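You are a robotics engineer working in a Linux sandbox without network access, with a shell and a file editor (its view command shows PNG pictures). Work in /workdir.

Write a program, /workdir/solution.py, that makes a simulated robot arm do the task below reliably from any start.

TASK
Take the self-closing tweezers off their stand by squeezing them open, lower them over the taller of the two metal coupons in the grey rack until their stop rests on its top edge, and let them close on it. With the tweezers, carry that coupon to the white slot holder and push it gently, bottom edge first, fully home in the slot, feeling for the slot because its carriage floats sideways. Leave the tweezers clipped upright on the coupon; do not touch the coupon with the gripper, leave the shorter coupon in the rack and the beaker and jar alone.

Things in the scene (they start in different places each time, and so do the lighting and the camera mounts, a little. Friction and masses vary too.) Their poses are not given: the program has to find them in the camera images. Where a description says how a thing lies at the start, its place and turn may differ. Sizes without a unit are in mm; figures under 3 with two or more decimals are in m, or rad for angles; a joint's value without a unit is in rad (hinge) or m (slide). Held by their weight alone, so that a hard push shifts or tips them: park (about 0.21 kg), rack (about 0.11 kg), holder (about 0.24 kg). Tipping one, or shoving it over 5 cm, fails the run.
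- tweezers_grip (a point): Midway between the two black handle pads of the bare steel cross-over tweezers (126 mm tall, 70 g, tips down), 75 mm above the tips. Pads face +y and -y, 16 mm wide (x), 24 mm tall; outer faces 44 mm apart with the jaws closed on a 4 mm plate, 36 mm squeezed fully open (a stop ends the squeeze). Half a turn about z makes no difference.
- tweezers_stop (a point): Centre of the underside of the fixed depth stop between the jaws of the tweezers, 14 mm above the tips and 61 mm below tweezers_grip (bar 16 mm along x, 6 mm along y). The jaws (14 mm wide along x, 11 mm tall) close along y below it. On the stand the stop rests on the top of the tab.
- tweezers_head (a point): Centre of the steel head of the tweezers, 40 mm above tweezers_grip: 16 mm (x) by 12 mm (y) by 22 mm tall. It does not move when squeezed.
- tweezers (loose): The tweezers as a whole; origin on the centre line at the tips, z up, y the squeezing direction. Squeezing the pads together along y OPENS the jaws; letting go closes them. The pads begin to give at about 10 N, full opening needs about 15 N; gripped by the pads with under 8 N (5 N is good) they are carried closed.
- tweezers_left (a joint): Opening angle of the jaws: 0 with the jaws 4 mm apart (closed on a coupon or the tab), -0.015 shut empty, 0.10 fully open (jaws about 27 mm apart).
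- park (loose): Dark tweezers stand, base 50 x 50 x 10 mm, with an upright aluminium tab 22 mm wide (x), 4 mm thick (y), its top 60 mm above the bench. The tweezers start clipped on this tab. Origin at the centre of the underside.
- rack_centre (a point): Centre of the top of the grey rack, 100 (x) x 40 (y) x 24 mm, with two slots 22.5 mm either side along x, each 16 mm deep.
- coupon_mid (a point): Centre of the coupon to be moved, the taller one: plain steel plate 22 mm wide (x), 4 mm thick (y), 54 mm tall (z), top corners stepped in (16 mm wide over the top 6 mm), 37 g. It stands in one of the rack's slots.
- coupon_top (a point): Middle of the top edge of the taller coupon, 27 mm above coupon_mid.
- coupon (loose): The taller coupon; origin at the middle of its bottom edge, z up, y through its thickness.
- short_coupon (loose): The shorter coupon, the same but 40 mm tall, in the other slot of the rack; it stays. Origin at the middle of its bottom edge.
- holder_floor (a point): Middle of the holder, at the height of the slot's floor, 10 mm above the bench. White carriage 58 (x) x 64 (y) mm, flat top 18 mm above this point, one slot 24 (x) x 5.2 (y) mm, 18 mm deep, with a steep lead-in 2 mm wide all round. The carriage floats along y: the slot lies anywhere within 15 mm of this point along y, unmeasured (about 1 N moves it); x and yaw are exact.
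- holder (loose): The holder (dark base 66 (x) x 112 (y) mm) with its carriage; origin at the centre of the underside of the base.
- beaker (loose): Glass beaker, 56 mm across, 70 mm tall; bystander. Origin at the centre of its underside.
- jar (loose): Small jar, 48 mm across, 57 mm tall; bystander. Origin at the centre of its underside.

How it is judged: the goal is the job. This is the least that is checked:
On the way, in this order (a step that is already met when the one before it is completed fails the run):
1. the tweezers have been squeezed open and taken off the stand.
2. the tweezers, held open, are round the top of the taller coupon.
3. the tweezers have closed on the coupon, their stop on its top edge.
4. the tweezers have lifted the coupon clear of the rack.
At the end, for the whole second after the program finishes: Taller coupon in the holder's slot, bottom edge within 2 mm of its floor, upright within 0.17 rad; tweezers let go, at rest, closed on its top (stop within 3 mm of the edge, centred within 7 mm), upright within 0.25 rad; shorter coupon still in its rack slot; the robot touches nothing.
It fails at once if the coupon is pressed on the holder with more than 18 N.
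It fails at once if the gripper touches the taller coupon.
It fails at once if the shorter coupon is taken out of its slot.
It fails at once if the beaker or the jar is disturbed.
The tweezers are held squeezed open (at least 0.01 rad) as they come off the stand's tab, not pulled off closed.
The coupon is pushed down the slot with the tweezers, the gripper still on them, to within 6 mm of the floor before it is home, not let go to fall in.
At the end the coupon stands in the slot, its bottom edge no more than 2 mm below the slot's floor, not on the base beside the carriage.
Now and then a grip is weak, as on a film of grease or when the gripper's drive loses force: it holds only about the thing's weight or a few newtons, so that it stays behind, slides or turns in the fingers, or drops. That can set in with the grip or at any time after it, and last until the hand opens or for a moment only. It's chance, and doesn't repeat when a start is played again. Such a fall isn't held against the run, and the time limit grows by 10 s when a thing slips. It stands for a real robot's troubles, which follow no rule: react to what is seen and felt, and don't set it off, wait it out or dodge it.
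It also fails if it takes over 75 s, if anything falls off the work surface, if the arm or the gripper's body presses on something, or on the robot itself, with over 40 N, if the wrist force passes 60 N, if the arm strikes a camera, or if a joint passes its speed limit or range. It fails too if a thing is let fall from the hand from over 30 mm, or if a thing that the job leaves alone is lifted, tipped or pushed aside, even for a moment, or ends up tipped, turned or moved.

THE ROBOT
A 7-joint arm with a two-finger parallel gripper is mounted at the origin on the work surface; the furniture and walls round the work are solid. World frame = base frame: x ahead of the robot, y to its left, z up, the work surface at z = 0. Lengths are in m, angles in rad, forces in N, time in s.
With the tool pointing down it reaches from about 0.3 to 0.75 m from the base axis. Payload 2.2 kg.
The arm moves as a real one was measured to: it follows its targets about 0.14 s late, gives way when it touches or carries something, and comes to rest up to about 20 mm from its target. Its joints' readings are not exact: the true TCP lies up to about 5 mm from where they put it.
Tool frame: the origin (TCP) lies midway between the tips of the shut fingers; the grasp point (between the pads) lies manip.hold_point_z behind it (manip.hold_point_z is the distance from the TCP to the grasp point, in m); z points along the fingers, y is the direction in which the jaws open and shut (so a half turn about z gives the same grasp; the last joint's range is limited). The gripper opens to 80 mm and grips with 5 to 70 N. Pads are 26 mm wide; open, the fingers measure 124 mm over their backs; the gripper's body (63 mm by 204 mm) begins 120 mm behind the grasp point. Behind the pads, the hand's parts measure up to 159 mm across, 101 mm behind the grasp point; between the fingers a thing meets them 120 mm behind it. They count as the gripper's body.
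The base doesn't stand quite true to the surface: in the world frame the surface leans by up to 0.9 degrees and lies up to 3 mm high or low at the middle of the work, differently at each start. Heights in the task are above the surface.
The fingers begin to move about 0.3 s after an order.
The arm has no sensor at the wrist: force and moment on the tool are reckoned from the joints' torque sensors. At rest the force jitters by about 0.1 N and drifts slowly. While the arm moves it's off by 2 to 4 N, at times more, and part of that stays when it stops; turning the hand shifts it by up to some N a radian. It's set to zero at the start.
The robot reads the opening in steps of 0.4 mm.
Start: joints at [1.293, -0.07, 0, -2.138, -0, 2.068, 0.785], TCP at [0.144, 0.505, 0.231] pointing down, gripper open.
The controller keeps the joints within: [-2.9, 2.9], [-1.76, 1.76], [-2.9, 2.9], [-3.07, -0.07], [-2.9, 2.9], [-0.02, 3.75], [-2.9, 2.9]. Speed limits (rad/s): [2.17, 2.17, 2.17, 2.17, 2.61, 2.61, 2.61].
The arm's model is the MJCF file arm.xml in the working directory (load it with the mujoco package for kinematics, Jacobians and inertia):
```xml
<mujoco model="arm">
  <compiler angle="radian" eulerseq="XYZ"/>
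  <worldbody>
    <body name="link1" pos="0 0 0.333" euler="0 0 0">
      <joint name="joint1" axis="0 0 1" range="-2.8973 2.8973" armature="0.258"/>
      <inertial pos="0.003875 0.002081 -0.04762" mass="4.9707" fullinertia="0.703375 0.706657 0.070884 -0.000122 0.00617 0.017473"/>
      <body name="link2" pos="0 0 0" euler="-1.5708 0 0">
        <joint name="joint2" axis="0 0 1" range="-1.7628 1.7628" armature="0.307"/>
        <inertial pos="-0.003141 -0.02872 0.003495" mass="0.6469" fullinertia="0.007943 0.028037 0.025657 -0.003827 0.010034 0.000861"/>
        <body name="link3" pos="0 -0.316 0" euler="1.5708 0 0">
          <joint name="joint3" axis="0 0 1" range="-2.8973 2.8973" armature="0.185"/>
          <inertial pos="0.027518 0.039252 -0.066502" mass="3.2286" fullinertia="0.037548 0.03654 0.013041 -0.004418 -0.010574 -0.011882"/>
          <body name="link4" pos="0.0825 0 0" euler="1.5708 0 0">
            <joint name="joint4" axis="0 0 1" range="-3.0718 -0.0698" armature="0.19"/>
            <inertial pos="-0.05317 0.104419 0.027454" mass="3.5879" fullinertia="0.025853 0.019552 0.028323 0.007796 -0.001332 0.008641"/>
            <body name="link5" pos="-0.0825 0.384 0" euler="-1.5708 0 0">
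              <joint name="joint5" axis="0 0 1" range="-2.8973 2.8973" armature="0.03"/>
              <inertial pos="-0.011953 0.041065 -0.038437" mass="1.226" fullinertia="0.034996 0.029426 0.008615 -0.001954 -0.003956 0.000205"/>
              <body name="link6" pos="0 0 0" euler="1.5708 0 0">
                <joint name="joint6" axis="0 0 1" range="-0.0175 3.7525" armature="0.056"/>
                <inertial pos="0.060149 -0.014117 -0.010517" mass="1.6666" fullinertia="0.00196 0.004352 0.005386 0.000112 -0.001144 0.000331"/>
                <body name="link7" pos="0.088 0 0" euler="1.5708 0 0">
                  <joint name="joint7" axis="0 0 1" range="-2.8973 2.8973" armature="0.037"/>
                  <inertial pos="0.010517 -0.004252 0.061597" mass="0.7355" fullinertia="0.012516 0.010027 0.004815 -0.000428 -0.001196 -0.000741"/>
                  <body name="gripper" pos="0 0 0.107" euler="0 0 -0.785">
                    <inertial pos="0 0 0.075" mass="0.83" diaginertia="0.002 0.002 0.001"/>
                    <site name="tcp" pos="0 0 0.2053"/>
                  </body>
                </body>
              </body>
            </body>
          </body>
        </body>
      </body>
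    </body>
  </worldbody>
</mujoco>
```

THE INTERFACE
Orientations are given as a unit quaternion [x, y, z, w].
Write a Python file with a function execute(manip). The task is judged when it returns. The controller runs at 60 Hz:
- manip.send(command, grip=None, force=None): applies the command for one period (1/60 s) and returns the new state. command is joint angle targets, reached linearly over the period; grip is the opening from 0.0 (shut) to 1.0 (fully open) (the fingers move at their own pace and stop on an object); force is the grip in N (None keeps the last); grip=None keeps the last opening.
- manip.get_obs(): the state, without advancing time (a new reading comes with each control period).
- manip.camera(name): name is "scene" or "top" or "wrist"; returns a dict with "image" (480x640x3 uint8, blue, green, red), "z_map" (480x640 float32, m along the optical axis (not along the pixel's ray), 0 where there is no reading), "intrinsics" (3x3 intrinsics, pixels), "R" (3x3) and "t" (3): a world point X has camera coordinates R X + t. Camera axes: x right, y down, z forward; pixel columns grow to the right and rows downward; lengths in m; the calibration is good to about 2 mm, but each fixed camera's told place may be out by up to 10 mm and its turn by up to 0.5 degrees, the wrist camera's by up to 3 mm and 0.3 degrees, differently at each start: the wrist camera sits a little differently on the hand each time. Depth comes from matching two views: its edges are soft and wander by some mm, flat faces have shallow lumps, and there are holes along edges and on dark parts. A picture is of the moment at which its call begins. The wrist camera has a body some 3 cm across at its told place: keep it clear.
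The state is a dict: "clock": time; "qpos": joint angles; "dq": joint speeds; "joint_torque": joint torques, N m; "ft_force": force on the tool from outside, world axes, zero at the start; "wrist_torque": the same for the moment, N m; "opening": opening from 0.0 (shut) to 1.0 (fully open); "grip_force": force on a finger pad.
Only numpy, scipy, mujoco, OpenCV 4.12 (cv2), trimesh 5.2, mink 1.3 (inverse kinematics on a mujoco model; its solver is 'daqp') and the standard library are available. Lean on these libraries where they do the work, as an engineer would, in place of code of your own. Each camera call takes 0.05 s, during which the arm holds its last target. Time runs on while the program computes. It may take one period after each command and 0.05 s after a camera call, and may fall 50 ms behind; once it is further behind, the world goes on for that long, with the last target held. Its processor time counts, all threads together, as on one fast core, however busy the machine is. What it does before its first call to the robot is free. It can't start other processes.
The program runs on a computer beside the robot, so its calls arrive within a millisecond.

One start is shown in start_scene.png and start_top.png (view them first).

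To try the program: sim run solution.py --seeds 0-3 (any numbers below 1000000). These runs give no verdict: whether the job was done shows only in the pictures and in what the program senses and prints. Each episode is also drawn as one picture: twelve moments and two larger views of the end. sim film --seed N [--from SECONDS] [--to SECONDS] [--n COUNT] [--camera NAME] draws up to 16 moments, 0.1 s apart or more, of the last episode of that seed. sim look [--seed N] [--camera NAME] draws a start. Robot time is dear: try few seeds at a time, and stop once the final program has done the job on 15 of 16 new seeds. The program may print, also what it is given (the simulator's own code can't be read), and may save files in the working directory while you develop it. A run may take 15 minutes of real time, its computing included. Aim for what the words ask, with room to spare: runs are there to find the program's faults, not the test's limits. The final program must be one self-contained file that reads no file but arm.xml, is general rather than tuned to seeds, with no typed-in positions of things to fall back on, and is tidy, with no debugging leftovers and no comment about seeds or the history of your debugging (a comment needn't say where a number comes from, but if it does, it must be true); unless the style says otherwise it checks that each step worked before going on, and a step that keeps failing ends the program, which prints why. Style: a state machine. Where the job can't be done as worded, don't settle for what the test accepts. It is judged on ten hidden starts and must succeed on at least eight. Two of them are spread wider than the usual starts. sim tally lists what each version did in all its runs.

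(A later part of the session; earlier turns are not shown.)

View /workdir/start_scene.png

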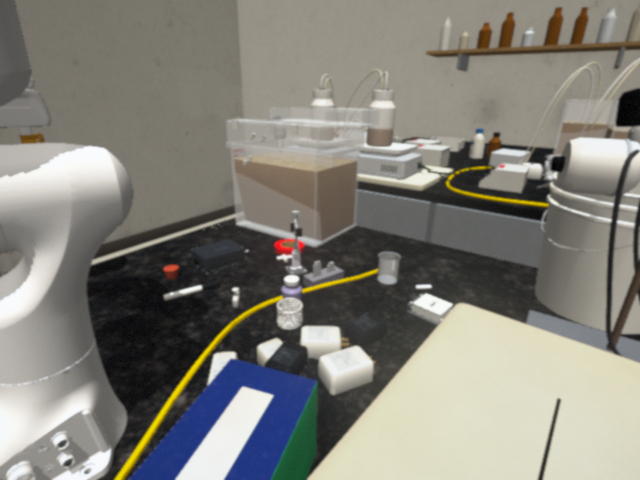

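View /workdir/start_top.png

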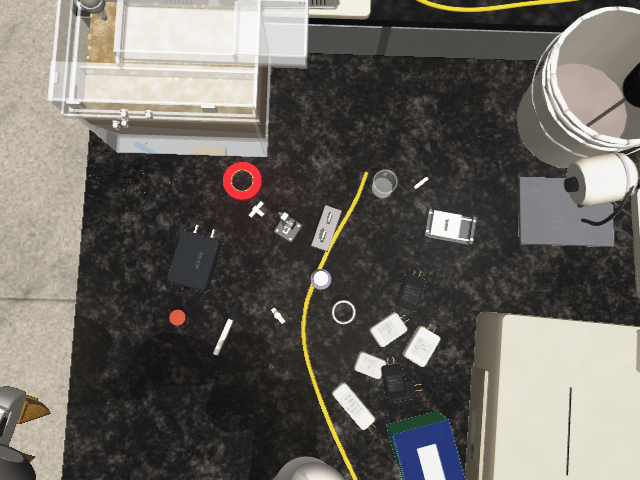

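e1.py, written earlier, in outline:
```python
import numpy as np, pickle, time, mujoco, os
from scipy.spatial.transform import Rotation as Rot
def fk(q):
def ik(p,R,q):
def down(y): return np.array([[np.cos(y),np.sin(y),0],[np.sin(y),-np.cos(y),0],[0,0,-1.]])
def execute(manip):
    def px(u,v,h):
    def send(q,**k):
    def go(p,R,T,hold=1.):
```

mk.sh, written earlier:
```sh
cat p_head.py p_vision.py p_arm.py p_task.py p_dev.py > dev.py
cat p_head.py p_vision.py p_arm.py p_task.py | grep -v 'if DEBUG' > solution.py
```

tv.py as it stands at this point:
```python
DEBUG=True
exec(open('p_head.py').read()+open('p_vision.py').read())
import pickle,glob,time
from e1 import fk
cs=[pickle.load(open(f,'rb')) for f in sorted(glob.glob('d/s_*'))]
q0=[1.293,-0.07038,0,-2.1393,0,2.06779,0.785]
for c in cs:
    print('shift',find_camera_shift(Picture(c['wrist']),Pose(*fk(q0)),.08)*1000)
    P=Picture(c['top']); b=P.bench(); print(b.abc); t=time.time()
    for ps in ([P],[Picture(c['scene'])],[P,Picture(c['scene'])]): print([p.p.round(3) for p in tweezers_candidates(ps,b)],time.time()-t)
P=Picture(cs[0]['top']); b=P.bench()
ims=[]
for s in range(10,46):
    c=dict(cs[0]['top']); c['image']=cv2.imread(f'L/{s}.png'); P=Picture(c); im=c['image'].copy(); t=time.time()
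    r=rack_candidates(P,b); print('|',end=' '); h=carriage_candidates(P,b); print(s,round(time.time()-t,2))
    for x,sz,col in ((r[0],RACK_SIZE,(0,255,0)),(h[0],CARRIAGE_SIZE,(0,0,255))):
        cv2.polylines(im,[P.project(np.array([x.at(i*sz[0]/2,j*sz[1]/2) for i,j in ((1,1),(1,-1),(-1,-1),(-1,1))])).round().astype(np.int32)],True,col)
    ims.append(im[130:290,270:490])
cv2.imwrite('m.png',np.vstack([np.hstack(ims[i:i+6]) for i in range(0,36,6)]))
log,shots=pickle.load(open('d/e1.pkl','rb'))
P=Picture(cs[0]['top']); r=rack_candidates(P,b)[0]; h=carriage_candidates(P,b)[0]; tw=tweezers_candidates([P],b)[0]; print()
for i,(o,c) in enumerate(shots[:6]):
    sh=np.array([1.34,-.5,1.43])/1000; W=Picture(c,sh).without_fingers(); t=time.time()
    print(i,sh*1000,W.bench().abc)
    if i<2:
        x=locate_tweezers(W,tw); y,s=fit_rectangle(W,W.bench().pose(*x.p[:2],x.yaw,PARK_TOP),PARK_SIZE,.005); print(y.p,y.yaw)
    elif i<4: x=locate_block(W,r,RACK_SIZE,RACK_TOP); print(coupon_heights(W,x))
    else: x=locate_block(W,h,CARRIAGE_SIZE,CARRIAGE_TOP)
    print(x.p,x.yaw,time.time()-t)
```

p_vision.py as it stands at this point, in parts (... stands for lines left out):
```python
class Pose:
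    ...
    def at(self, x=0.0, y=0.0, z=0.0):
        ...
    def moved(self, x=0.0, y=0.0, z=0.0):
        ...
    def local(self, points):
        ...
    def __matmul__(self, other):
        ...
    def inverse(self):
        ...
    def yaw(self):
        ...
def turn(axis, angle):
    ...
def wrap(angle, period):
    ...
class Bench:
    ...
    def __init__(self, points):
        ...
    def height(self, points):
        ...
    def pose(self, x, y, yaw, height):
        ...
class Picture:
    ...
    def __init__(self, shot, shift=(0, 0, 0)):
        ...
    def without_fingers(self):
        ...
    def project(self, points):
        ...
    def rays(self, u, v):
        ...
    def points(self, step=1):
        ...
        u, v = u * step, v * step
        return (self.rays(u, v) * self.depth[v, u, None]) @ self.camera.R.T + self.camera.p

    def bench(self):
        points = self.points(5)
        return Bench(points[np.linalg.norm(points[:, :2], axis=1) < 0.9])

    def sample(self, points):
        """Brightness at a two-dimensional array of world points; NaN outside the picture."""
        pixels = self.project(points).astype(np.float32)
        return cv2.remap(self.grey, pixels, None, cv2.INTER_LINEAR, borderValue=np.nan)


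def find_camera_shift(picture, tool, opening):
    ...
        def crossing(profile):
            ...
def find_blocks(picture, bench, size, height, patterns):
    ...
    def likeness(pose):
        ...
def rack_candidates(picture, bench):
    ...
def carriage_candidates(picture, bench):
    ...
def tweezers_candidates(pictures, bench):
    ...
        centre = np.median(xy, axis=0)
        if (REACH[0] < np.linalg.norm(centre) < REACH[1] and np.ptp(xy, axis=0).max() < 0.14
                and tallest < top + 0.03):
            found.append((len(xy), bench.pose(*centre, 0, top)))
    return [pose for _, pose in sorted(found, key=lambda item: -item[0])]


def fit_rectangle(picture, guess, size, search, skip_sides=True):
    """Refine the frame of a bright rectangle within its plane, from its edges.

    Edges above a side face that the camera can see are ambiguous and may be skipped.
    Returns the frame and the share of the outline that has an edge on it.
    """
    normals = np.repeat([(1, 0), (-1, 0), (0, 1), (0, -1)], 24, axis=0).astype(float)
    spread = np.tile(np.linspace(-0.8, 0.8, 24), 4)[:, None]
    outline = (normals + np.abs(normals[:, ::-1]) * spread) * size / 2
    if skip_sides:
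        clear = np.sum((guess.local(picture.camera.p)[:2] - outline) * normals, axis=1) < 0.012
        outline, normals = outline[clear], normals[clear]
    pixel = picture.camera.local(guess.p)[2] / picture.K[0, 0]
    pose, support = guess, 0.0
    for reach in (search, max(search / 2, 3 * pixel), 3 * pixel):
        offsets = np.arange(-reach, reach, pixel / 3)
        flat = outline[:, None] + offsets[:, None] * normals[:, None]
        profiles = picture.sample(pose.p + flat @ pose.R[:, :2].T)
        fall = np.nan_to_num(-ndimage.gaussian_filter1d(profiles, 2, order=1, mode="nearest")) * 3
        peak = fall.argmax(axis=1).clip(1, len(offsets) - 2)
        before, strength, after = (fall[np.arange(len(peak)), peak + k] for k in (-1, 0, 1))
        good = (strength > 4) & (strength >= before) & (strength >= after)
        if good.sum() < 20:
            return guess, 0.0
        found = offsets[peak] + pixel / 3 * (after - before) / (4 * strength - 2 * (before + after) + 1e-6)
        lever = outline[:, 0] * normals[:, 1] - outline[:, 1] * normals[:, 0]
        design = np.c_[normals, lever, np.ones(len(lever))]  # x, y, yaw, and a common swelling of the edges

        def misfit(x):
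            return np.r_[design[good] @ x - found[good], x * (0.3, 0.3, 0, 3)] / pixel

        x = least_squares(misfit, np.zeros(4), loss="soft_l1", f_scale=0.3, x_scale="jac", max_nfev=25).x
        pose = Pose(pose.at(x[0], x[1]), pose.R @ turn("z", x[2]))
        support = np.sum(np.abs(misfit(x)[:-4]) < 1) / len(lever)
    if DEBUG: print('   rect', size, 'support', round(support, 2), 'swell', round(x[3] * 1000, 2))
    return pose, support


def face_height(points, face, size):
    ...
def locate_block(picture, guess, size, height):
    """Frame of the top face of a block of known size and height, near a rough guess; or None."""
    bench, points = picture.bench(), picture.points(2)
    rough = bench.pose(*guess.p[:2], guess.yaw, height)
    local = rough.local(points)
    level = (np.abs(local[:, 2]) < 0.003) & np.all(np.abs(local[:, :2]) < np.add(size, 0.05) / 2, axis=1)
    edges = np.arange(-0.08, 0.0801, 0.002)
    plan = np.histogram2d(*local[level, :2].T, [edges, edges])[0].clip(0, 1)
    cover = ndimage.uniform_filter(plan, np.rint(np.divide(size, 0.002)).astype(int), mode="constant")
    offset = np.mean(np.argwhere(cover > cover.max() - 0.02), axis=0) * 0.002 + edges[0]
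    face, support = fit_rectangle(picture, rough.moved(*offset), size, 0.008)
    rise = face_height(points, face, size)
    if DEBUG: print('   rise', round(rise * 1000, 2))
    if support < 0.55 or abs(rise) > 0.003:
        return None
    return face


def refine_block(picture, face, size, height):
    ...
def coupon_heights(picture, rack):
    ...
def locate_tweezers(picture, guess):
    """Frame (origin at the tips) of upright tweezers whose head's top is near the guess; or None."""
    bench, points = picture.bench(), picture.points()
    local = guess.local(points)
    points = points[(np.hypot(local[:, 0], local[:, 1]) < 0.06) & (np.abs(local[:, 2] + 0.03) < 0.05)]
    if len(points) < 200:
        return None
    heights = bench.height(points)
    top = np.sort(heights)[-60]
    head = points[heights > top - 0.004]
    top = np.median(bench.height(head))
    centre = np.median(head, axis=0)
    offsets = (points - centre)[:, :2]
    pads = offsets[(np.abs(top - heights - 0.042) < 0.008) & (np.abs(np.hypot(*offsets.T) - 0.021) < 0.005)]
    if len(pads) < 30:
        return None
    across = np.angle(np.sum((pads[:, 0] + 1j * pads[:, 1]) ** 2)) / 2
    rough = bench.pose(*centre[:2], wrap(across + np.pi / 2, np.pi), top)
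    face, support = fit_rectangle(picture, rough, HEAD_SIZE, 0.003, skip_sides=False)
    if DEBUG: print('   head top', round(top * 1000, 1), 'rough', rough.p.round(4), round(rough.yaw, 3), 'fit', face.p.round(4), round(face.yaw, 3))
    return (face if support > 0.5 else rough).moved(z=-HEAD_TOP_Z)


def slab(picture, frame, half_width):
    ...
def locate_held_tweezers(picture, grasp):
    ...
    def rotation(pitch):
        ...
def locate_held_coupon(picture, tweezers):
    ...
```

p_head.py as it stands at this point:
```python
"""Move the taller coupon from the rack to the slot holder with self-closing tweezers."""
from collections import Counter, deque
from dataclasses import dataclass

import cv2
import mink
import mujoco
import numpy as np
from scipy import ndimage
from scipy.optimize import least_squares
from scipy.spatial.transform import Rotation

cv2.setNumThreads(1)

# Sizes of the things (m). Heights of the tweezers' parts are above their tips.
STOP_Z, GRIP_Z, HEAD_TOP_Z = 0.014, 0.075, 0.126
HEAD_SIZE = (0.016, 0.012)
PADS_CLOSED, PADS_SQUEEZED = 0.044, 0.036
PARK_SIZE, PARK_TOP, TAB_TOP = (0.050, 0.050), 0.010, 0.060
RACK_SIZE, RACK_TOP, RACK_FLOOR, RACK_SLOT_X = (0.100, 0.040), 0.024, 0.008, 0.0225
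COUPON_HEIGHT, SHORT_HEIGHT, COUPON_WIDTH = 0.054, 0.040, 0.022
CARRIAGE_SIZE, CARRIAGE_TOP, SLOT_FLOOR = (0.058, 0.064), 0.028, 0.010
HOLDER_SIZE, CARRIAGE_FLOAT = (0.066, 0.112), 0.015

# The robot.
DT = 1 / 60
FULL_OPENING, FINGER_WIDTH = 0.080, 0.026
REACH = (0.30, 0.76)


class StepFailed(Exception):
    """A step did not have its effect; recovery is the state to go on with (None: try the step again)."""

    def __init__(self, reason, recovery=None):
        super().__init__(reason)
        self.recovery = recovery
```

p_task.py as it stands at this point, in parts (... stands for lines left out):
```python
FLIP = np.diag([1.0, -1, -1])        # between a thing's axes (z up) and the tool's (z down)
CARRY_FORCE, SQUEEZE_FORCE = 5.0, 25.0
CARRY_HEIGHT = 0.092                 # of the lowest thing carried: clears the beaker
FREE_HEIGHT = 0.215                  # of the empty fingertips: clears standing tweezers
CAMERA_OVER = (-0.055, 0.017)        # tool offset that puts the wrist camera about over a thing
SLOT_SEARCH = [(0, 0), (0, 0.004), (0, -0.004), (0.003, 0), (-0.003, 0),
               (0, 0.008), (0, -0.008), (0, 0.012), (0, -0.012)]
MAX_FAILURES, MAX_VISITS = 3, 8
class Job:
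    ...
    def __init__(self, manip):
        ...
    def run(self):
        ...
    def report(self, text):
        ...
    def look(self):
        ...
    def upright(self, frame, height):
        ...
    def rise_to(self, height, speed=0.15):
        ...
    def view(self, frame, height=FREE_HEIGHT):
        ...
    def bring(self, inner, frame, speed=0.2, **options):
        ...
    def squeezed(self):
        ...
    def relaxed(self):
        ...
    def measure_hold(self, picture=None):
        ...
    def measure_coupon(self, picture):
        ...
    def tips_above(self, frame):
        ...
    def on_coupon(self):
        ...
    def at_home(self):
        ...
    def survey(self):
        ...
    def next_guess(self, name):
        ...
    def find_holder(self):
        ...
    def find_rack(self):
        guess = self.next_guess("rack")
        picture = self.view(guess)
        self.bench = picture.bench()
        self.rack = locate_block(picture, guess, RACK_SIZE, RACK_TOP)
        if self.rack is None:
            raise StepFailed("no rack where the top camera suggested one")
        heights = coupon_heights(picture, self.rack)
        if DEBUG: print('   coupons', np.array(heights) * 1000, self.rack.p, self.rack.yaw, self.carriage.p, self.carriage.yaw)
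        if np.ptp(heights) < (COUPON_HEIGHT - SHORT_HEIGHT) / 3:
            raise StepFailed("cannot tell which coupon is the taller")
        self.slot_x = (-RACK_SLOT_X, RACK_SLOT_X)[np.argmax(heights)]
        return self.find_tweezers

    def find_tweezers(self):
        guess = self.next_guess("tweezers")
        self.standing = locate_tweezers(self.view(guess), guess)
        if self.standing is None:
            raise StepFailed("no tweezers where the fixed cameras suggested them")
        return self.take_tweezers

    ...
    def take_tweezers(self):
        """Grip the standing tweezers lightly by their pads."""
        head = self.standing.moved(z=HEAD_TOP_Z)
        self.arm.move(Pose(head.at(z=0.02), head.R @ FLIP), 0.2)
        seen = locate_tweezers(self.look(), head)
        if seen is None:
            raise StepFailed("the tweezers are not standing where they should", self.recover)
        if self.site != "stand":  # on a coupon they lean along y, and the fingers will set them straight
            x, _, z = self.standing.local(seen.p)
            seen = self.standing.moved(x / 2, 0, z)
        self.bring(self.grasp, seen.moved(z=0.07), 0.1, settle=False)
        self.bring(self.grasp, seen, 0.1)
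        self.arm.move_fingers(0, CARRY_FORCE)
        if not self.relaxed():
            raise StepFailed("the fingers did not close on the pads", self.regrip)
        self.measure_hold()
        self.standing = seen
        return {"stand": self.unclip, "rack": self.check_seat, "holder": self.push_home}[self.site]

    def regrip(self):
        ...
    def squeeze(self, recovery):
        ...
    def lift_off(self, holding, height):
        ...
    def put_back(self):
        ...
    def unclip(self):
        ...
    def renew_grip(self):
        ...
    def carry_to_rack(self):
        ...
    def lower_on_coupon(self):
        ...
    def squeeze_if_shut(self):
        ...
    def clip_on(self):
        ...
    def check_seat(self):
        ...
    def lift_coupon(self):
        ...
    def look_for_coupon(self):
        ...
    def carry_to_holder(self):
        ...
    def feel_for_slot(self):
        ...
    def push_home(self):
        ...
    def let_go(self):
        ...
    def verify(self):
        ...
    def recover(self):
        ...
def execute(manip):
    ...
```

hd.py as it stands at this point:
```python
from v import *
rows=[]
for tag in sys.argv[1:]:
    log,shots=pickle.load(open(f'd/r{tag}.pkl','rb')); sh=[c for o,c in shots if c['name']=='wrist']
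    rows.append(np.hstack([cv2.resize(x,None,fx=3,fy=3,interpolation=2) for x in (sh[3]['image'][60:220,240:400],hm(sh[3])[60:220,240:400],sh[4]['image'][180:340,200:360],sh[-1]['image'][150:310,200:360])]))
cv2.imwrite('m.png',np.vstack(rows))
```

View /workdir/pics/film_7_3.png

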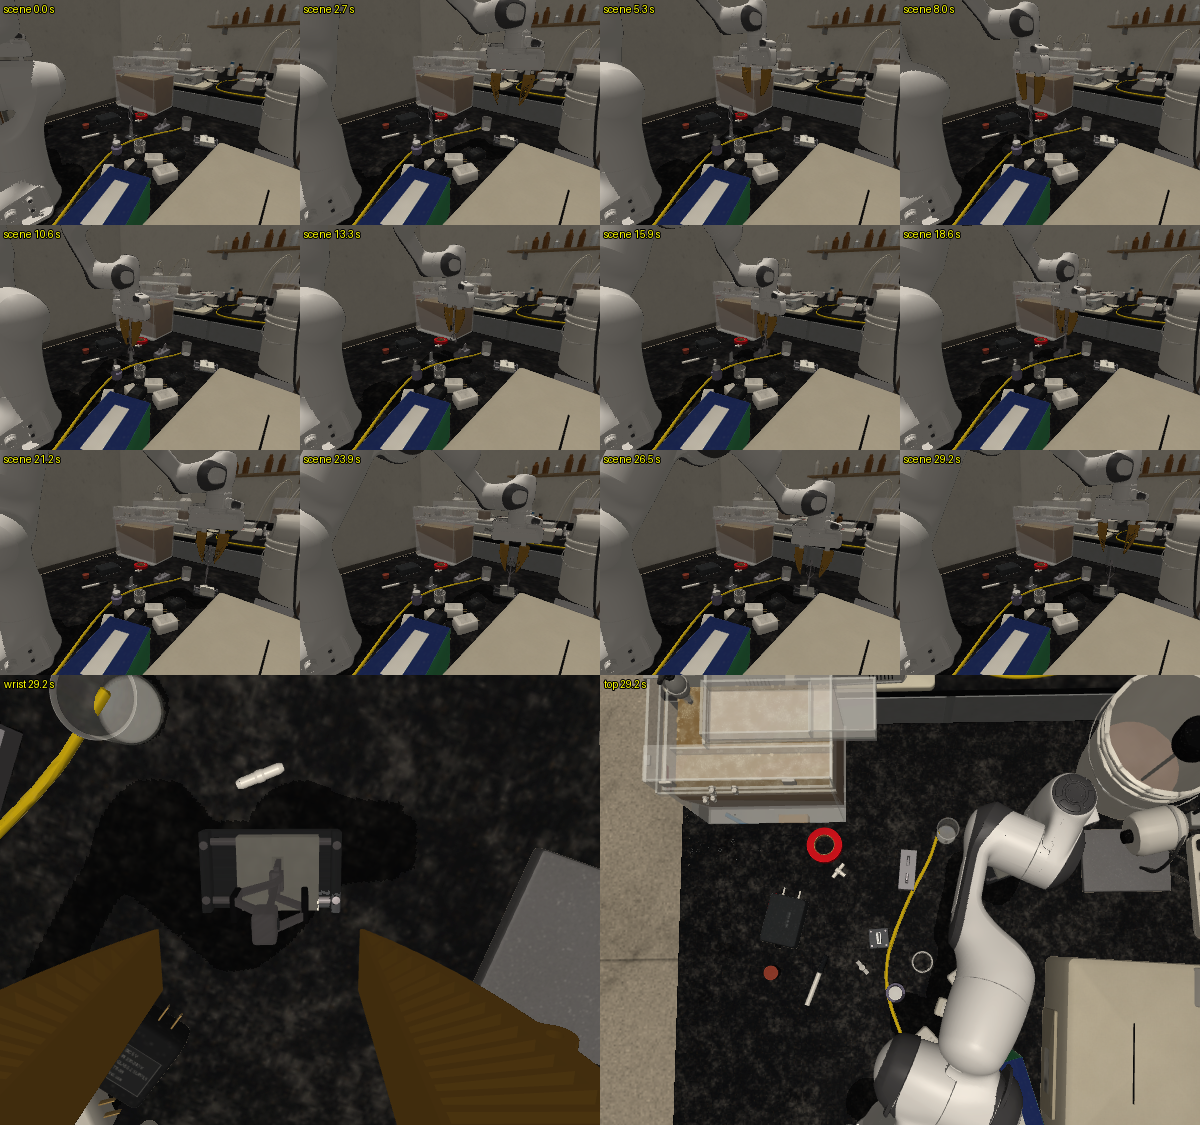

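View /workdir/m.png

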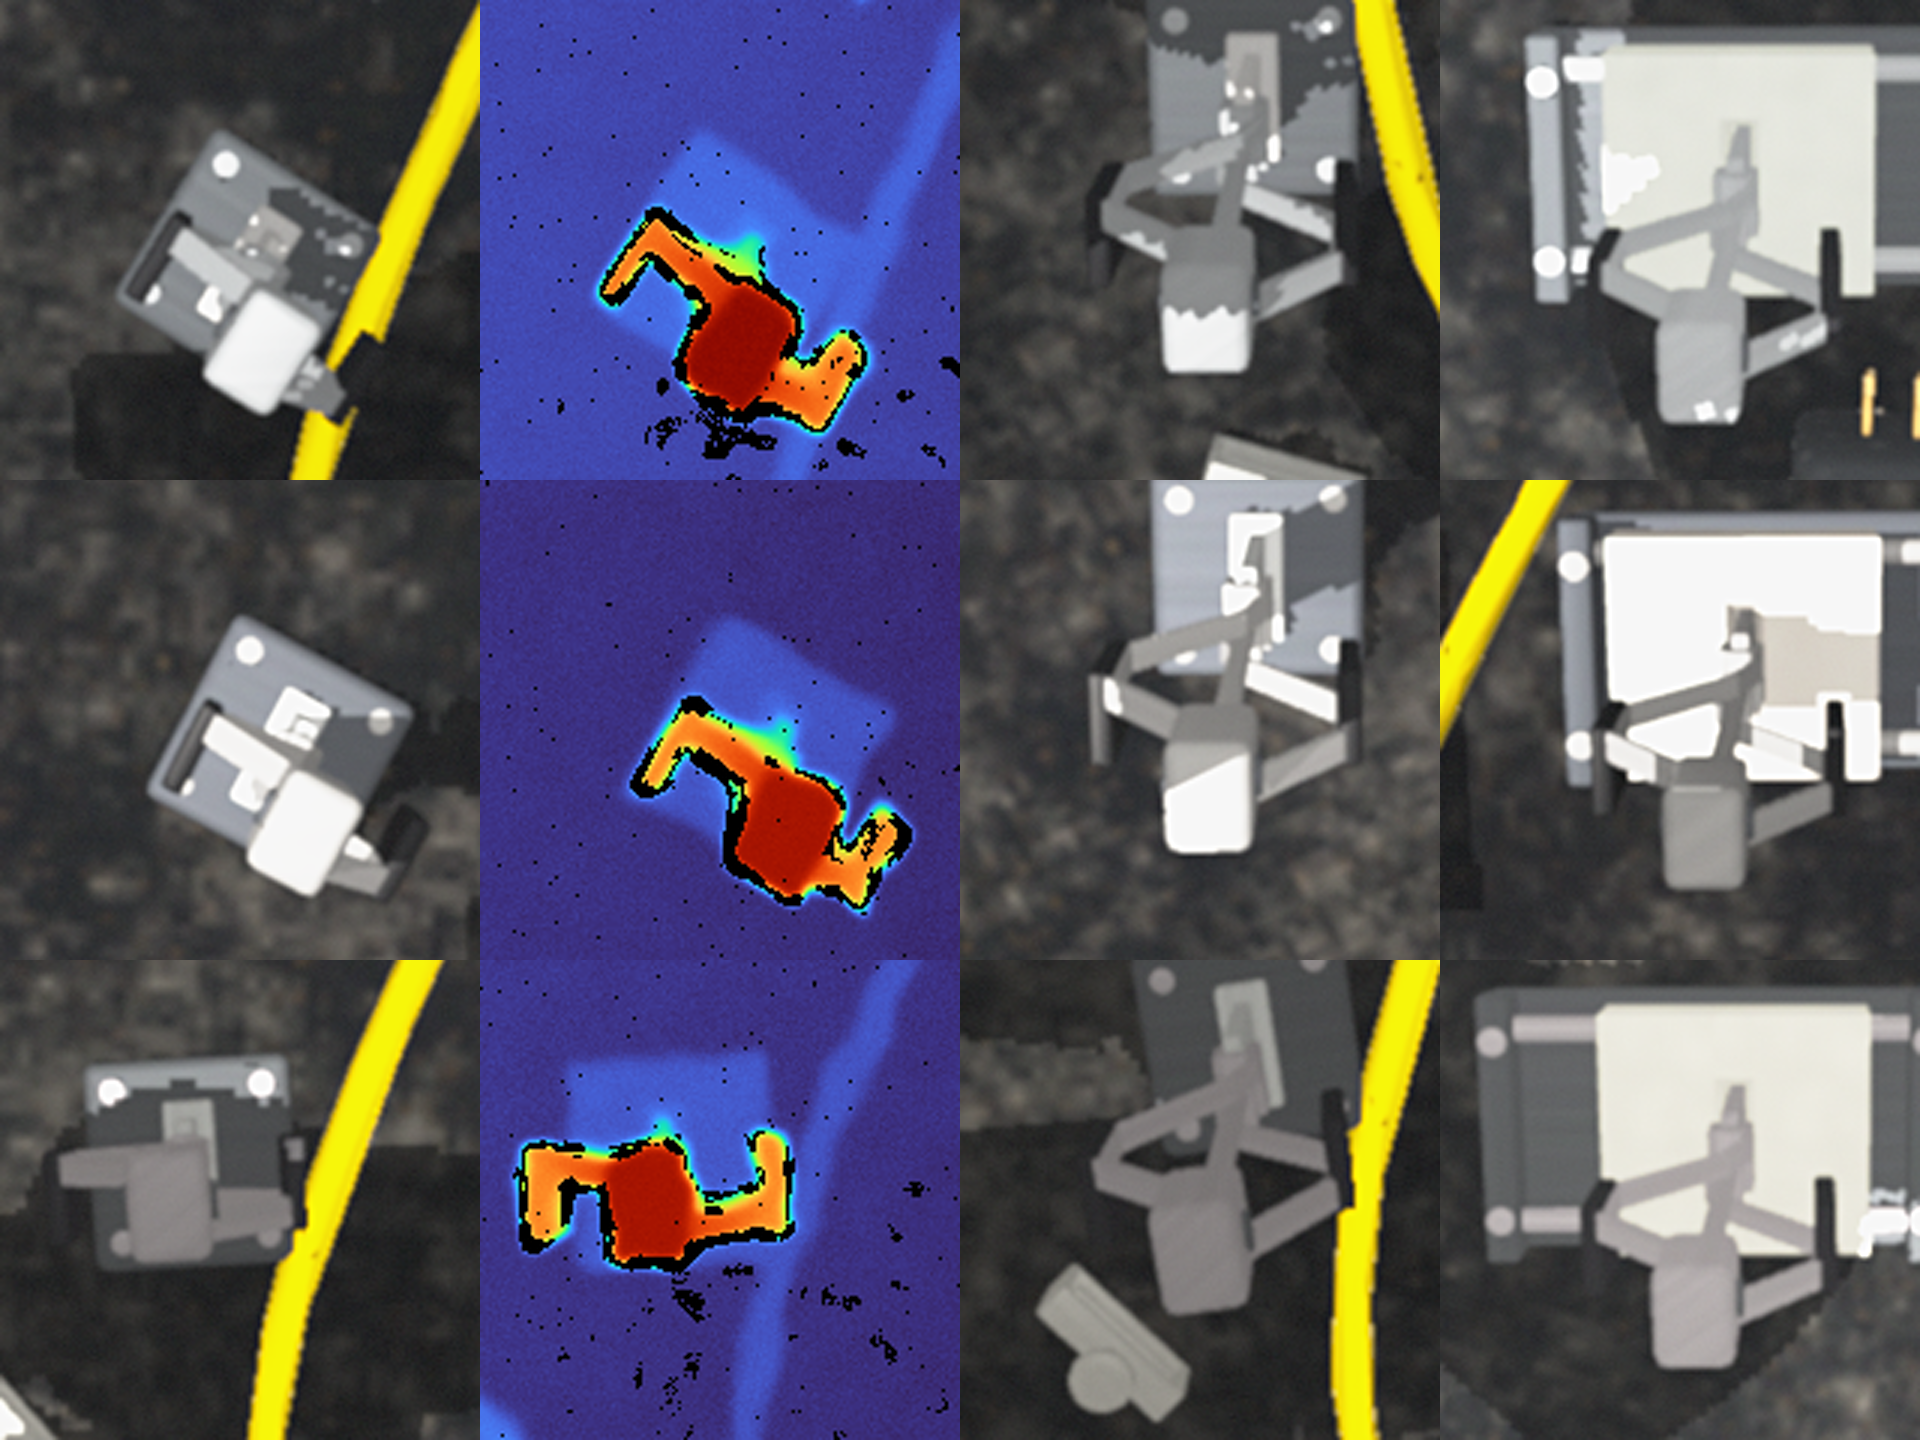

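```bash
cd /workdir; python - <<'E'
s=open('p_vision.py').read()
s=s.replace('''    def sample(self, points):''','''    def relief(self, bench, top):
        """A copy whose brightness is the height above the bench, white from top upwards."""
        v, u = np.indices(self.depth.shape)
        heights = bench.height((self.rays(u, v) * self.depth[..., None]) @ self.camera.R.T + self.camera.p)
        relief = copy(self)
        relief.grey = cv2.medianBlur((255 * np.clip(heights / top, 0, 1) * (self.depth > 0)).astype(np.float32), 3)
        return relief

    def sample(self, points):''')
a=s.index("    rough = bench.pose(*centre[:2], wrap(across"); b=s.index("def slab")
s=s[:a]+'''    if DEBUG: print('   head top', round(top * 1000, 1), centre.round(4), round(wrap(across + np.pi / 2, np.pi), 3))
    return bench.pose(*centre[:2], wrap(across + np.pi / 2, np.pi), top).moved(z=-HEAD_TOP_Z)


def square_to_stand(picture, tweezers):
    """The parked tweezers' frame with its turn taken from the stand's base, which shows it more exactly."""
    bench = picture.bench()
    rough = tweezers.moved(z=PARK_TOP - bench.height(tweezers.p))
    base, support = fit_rectangle(picture.relief(bench, PARK_TOP), rough, PARK_SIZE, 0.006)
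    if DEBUG: print('   base', rough.local(base.p) * 1000, base.yaw)
    return Pose(tweezers.p, base.R) if support > 0.4 and abs(base.yaw - rough.yaw) < 0.2 else tweezers


'''+s[b:]
s=s.replace("size, search, skip_sides=True):","size, search):").replace("and may be skipped","and are skipped")
s=s.replace('''    if skip_sides:
        clear = np.sum((guess.local(picture.camera.p)[:2] - outline) * normals, axis=1) < 0.012
        outline, normals = outline[clear], normals[clear]
''','''    clear = np.sum((guess.local(picture.camera.p)[:2] - outline) * normals, axis=1) < 0.012
    outline, normals = outline[clear], normals[clear]
''')
s=s.replace('''    rise = face_height(''','''    if support < 0.55:
        face, support = fit_rectangle(picture.relief(bench, height), rough.moved(*offset), size, 0.008)
    rise = face_height(''')
open('p_vision.py','w').write(s)
s=open('p_head.py').read().replace("from dataclasses","from copy import copy\nfrom dataclasses").replace("HEAD_SIZE = (0.016, 0.012)\n",""); open('p_head.py','w').write(s)
s=open('p_task.py').read()
s=s.replace('''        self.standing = locate_tweezers(self.view(guess), guess)
        if self.standing is None:
            raise StepFailed("no tweezers where the fixed cameras suggested them")
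''','''        picture = self.view(guess)
        seen = locate_tweezers(picture, guess)
        if seen is None:
            raise StepFailed("no tweezers where the fixed cameras suggested them")
        self.standing = square_to_stand(picture, seen)
''')
s=s.replace('''        if self.site != "stand":  # on a coupon they lean along y, and the fingers will set them straight
            x, _, z = self.standing.local(seen.p)
            seen = self.standing.moved(x / 2, 0, z)
''','''        x, y, z = self.standing.local(seen.p)
        if self.site != "stand":  # the coupon may lean along y in its slot; the fingers will set it straight
            y = 0
        seen = self.standing.moved(x, y, z)
''')
open('p_task.py','w').write(s)
E
sh mk.sh; cat > ts.py <<'E'
from dev import *; import pickle,sys,time; from e1 import fk
for tag in sys.argv[1:]:
    log,shots=pickle.load(open(f'd/r{tag}.pkl','rb')); sh=[(o,c) for o,c in shots if c['name']=='wrist']
    s=find_camera_shift(Picture(sh[0][1]),Pose(*fk(sh[0][0]['qpos'])),.0801); top=Picture([c for o,c in shots if c['name']=='top'][0]); b=top.bench()
    P=Picture(sh[3][1],s).without_fingers(); square_to_stand(P,locate_tweezers(P,tweezers_candidates([top],b)[0]))
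    for i,g,sz,h in ((1,carriage_candidates(top,b)[0],CARRIAGE_SIZE,CARRIAGE_TOP),(2,rack_candidates(top,b)[0],RACK_SIZE,RACK_TOP)):
        P=Picture(sh[i][1],s).without_fingers(); f=locate_block(P,g,sz,h); r,_=fit_rectangle(P.relief(P.bench(),h),f.moved(.002,.002),sz,.008); print('relief',f.local(r.p)*1000,r.yaw-f.yaw)
E
python ts.py 23539 65785 15469; sim run dev.py --seeds 4-11 > o1.txt; grep -E "^seed|TAG|peaks|failed|giving|done|final|Error|home  *\[|gap|base" o1.txt
```

```text
   head top 171.8 [0.469  0.0292 0.1738] -0.603
   rect (0.05, 0.05) support 0.57 swell -0.22
   base [-1.55660218e+00  7.08524032e-02  6.23416249e-16] -0.615376439921099
0.95 0.83 0.72 0.72 0.56 0.49 0.91    rect (0.058, 0.064) support 0.99 swell 0.42
   rise -0.21
   rect (0.058, 0.064) support 0.74 swell -0.08
relief [-5.96481529e-01  4.14500375e-01 -1.87363688e-15] 0.007302870456377231
   rect (0.1, 0.04) support 0.9 swell 0.15
   rise 0.02
   rect (0.1, 0.04) support 0.59 swell -0.16
relief [-7.37655750e-01  2.91821240e-01 -9.56300197e-16] -0.00901267643263251
   head top 172.5 [0.5159 0.0861 0.1688] -0.558
   rect (0.05, 0.05) support 0.59 swell 0.0
   base [-4.14528282e-01  2.98804525e-01 -5.89534931e-16] -0.5433792025974759
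0.94 0.83 0.72 0.71 0.71 0.56 0.44 0.87    rect (0.058, 0.064) support 1.0 swell 0.67
   rise 0.05
   rect (0.058, 0.064) support 0.77 swell 0.01
relief [-4.34736131e-01  1.00338909e-01  1.76796952e-15] 0.008696098252382605
   rect (0.1, 0.04) support 1.0 swell 0.48
   rise 0.15
   rect (0.1, 0.04) support 0.49 swell -0.31
relief [ 5.00772081e-01  2.47921747e-01 -3.03576608e-15] -0.006493544678994122
   head top 171.2 [0.4496 0.0366 0.1679] 0.019
   rect (0.05, 0.05) support 0.55 swell -0.74
   base [7.02207962e-01 1.96297245e-01 6.60685699e-16] 0.04393363417455639
0.93 0.72 0.72 0.72 0.51 0.92    rect (0.058, 0.064) support 0.9 swell 0.75
   rise -0.13
   rect (0.058, 0.064) support 0.86 swell 0.03
relief [-1.15851714e+00  3.74027174e-01  1.58225755e-15] 0.0037320502220281604
   rect (0.1, 0.04) support 1.0 swell 0.22
   rise 0.04
   rect (0.1, 0.04) support 0.73 swell -0.35
relief [-6.11137419e-02  1.89310769e-01 -3.34112146e-15] 0.013159289763311169
seed 4: ran (29.53 s, 0.12 s of it while the program computed)
  peaks (forces smoothed over 0.04 s; joint_speed as a share of its limit): {'wrist_N': 4.93, 'joint_speed': 0.75}
    TAG 37130
       base [-0.1682 -0.1567  0.    ] -0.7720177455254128
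       gap [ 0.4677 -0.7866  0.1445]
       home [-0.5208 -0.5047 -0.2187] [  0.0406  -0.5905 -18.2211]
       final 2.0857309710855905 1.3061843473768442 -0.33819827671655434
     28.1 s  done: the coupon is home in the slot with the tweezers clipped on it
seed 5: ran (28.62 s, 0.17 s of it while the program computed)
  peaks (forces smoothed over 0.04 s; joint_speed as a share of its limit): {'wrist_N': 4.98, 'joint_speed': 0.74}
    TAG 60842
       base [-0.6728  0.649   0.    ] -0.25402492499281354
       gap [ 1.4307 -0.2277 -1.2763]
       home [ 1.0075  0.0637 -1.5108] [  0.8725   0.0536 -19.5113]
       final 1.372693079178811 -0.019777447064834475 -0.9016237671198597
     27.3 s  done: the coupon is home in the slot with the tweezers clipped on it
seed 6: ran (28.9 s, 0.07 s of it while the program computed)
  peaks (forces smoothed over 0.04 s; joint_speed as a share of its limit): {'wrist_N': 4.97, 'joint_speed': 0.74}
    TAG 95110
       base [-1.2077 -0.5636 -0.    ] -0.3077591122642291
       gap [ 1.0494  0.5449 -0.5227]
       home [ 0.2918 -0.1051 -0.8298] [ -1.2198  -0.1022 -18.814 ]
       final -0.7543410323363575 14.487501144309228 -1.1633757689653148
     27.6 s  done: the coupon is home in the slot with the tweezers clipped on it
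seed 7: ran (27.26 s, 0.06 s of it while the program computed)
  peaks (forces smoothed over 0.04 s; joint_speed as a share of its limit): {'wrist_N': 5.81, 'joint_speed': 0.71}
    TAG 32086
       base [-0.9734  0.1979  0.    ] -0.6374486770097091
       gap [0.8396 0.2676 0.2654]
       home [ 1.7063 -0.0721 -0.1806] [  0.8479  -0.0826 -18.1787]
       final 1.3789391618985827 1.2197147487107933 -0.24864497648715234
     25.9 s  done: the coupon is home in the slot with the tweezers clipped on it
seed 8: ran (26.71 s, 0.09 s of it while the program computed)
  peaks (forces smoothed over 0.04 s; joint_speed as a share of its limit): {'wrist_N': 5.39, 'joint_speed': 0.72}
    TAG 26694
       base [-1.9491  0.3813 -0.    ] 0.11373513276517579
       gap [ 0.3203 -0.1654 -0.3765]
       home [-0.1681 -0.0174 -0.6261] [  0.5656  -0.0128 -18.6275]
       final 0.21124371694436833 0.02325440262109275 -0.3350956953056276
     25.4 s  done: the coupon is home in the slot with the tweezers clipped on it
seed 9: ran (27.32 s, 0.07 s of it while the program computed)
  peaks (forces smoothed over 0.04 s; joint_speed as a share of its limit): {'wrist_N': 5.41, 'joint_speed': 0.63}
    TAG 09474
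       base [-0.6258  0.0838 -0.    ] 0.342707163501004
       gap [-0.3679 -0.1279 -0.9217]
       home [ 0.7049 -0.3317 -0.9099] [ -0.1668  -0.3513 -18.9071]
       final 2.713794636470502 0.7509213649522315 -0.856700043671384
     26.0 s  done: the coupon is home in the slot with the tweezers clipped on it
seed 10: ran (29.06 s, 0.07 s of it while the program computed)
  peaks (forces smoothed over 0.04 s; joint_speed as a share of its limit): {'wrist_N': 5.06, 'joint_speed': 0.73}
    TAG 83939
       base [-1.0109  1.465   0.    ] -0.028564601891076766
       gap [ 0.7217 -0.7512 -1.0907]
       home [ 0.759  -0.2135 -1.2128] [  0.2942  -0.2416 -19.2129]
       final 0.8298936130199349 15.257023935928386 -1.2659517845548562
     27.7 s  done: the coupon is home in the slot with the tweezers clipped on it
seed 11: ran (26.97 s, 0.06 s of it while the program computed)
  peaks (forces smoothed over 0.04 s; joint_speed as a share of its limit): {'wrist_N': 5.97, 'joint_speed': 0.66}
    TAG 85541
       base [-0.8064 -0.8986  0.    ] -0.3532343468133113
       gap [ 0.0356  0.3368 -0.9509]
       home [ 0.2342 -0.267  -1.2236] [ -0.2287  -0.2935 -19.2213]
       final -0.11546742820317041 -12.626631215942743 -1.5642011326528973
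     25.6 s  done: the coupon is home in the slot with the tweezers clipped on it
seed 4 drawn, picture: /workdir/pics/film_15_4.png
seed 5 drawn, picture: /workdir/pics/film_15_5.png
seed 6 drawn, picture: /workdir/pics/film_15_6.png
seed 7 drawn, picture: /workdir/pics/film_15_7.png
seed 8 drawn, picture: /workdir/pics/film_15_8.png
seed 9 drawn, picture: /workdir/pics/film_15_9.png
seed 10 drawn, picture: /workdir/pics/film_15_10.png
seed 11 drawn, picture: /workdir/pics/film_15_11.png
```

```bash
cd /workdir; sim tally; cat > sc.py <<'E'
import pickle,sys,re,numpy as np
txt=open(sys.argv[1]).read()
for blk in re.split(r'(?m)^seed ',txt)[1:]:
    m=re.search(r'TAG (\d+)',blk)
    if not m: continue
    log,_=pickle.load(open(f'd/r{m[1]}.pkl','rb')); g=np.array([o['grip_force'] for q,o in log]); t=np.array([o['clock'] for q,o in log]); op=np.array([o['opening'] for q,o in log])*80
    runs=[];i=0; r=np.round(g)
    while i<len(g):
        j=i
        while j<len(g) and r[j]==r[i]: j+=1
        if j-i>=4: runs.append(f'{r[i]:.0f}@{t[i]:.1f}')
        i=j
    H=np.array([[float(x) for x in (a+' '+b).split()] for a,b in re.findall(r'shift \[([^\]]*)\] pitch (\S+)',blk)])
    print(blk.split(':')[0],m[1],' '.join(runs),'| range x,z,pitch',np.ptp(H,axis=0).round(3) if len(H) else '', re.search(r"wrist_N': ([\d.]+)",blk)[1], '|',[l.strip()[:110] for l in blk.split('\n') if re.search('failed|giving|done|Error',l)])
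E
python sc.py o1.txt
```

```text
version 1, e0.py: 2 runs, on seeds 0-1; peak wrist force 0 N, highest fall 0 mm, largest shift of a thing to be left alone 0 mm
version 2, e1.py: 1 runs, on seeds 1; peak wrist force 1 N, highest fall 0 mm, largest shift of a thing to be left alone 0 mm
version 3, dev.py: 1 runs, on seeds 1; peak wrist force 6 N, highest fall 1 mm, largest shift of a thing to be left alone 0 mm
version 4, dev.py: 3 runs, on seeds 0,2-3; peak wrist force 5 N, highest fall 1 mm, largest shift of a thing to be left alone 0 mm
version 5, dev.py: 8 runs, on seeds 4-11; peak wrist force 6 N, highest fall 1 mm, largest shift of a thing to be left alone 0 mm
The program as it stands hasn't run.
4 37130 0@0.2 5@10.3 25@10.9 5@17.3 0@26.2 | range x,z,pitch [0.3   2.3   0.015] 4.93 | ['28.1 s  done: the coupon is home in the slot with the tweezers clipped on it']
5 60842 0@0.3 5@9.6 25@10.2 5@16.9 0@25.4 | range x,z,pitch [0.4   2.1   0.024] 4.98 | ['27.3 s  done: the coupon is home in the slot with the tweezers clipped on it']
6 95110 0@0.2 5@9.8 25@10.4 5@17.1 0@25.7 | range x,z,pitch [0.4   2.1   0.022] 4.97 | ['27.6 s  done: the coupon is home in the slot with the tweezers clipped on it']
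7 32086 0@0.2 5@8.8 25@9.5 5@15.9 0@24.0 | range x,z,pitch [0.6   2.1   0.023] 5.81 | ['25.9 s  done: the coupon is home in the slot with the tweezers clipped on it']
8 26694 0@0.2 5@8.3 25@8.9 5@15.4 0@23.4 | range x,z,pitch [0.2  2.1  0.02] 5.39 | ['25.4 s  done: the coupon is home in the slot with the tweezers clipped on it']
9 09474 0@0.2 5@8.9 25@9.6 5@16.4 0@24.0 | range x,z,pitch [0.5  2.2  0.02] 5.41 | ['26.0 s  done: the coupon is home in the slot with the tweezers clipped on it']
10 83939 0@0.2 5@10.0 25@10.7 5@17.9 0@25.8 | range x,z,pitch [0.4   2.1   0.012] 5.06 | ['27.7 s  done: the coupon is home in the slot with the tweezers clipped on it']
11 85541 0@0.2 5@8.7 25@9.4 5@15.6 0@23.7 | range x,z,pitch [0.4   2.1   0.018] 5.97 | ['25.6 s  done: the coupon is home in the slot with the tweezers clipped on it']
```

```bash
cd /workdir; grep coupons o1.txt; cat > ob.py <<'E'
from dev import *; import pickle,glob
P=[]
for f in ['37130','60842','95110']:
    log,shots=pickle.load(open(f'd/r{f}.pkl','rb')); P.append(Picture([c for o,c in shots if c['name']=='top'][0]).points())
for f in glob.glob('d/s_*'): P.append(Picture(pickle.load(open(f,'rb'))['scene']).points())
P=np.vstack(P)
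for z0,z1 in ((.12,.2),(.2,.28),(.28,.34),(.34,.42),(.42,.6)):
    k=(P[:,2]>z0)&(P[:,2]<z1); row=[]
    for x in np.arange(.3,.85,.05):
        m=k&(P[:,0]>x)&(P[:,0]<x+.05)&(P[:,1]<-.1); row.append(np.sort(P[m,1])[-10].round(3) if m.sum()>10 else 0)
    print(z0,z1,np.array(row))
E
python ob.py
```

```text
       coupons [59.924  46.7955] [0.6951 0.0233 0.0238] 0.3204517688495001 [ 0.6081 -0.2575  0.0297] 0.3062285347606997
       coupons [58.0371 46.4584] [ 0.6575 -0.0857  0.0234] 0.1143052309584266 [ 0.5826 -0.2144  0.0258] -0.16673065449839006
       coupons [58.3468 45.3422] [ 0.6978 -0.0222  0.0244] -0.3613176284717088 [ 0.5774 -0.2281  0.0295] -0.2692537786459792
       coupons [58.1664 45.6123] [ 0.5648 -0.0129  0.0241] -0.16240002912167625 [ 0.5848 -0.1563  0.0265] -0.24122954058125934
       coupons [58.4638 45.8048] [0.5959 0.0159 0.0226] -0.21639134128375292 [ 0.5749 -0.1733  0.0271] -0.2514804263634774
       coupons [45.0718 59.9284] [ 0.541  -0.1329  0.0238] -0.016868473028396388 [ 0.6533 -0.1008  0.0264] 0.19268862092583597
       coupons [44.6088 60.3931] [ 0.5558 -0.0985  0.0256] 0.25510566752544245 [ 0.6094 -0.2111  0.0284] 0.2436279057635359
       coupons [45.0049 58.3538] [0.5034 0.0705 0.0243] -0.11075238160942723 [ 0.6342 -0.1241  0.0298] -0.21250080131262974
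0.12 0.2 [-0.374 -0.377 -0.419 -0.572  0.    -0.572 -0.575 -0.582 -0.517 -0.479
 -0.466]
0.2 0.28 [ 0.     0.     0.     0.     0.    -0.554 -0.558 -0.54  -0.503 -0.469
 -0.452]
0.28 0.34 [ 0.     0.     0.     0.     0.    -0.479 -0.46  -0.469 -0.469 -0.474
 -0.459]
0.34 0.42 [ 0.     0.     0.     0.     0.    -0.475 -0.455 -0.464 -0.498 -0.532
 -0.545]
0.42 0.6 [ 0.     0.     0.     0.     0.     0.     0.     0.    -0.542 -0.525
 -0.534]
```

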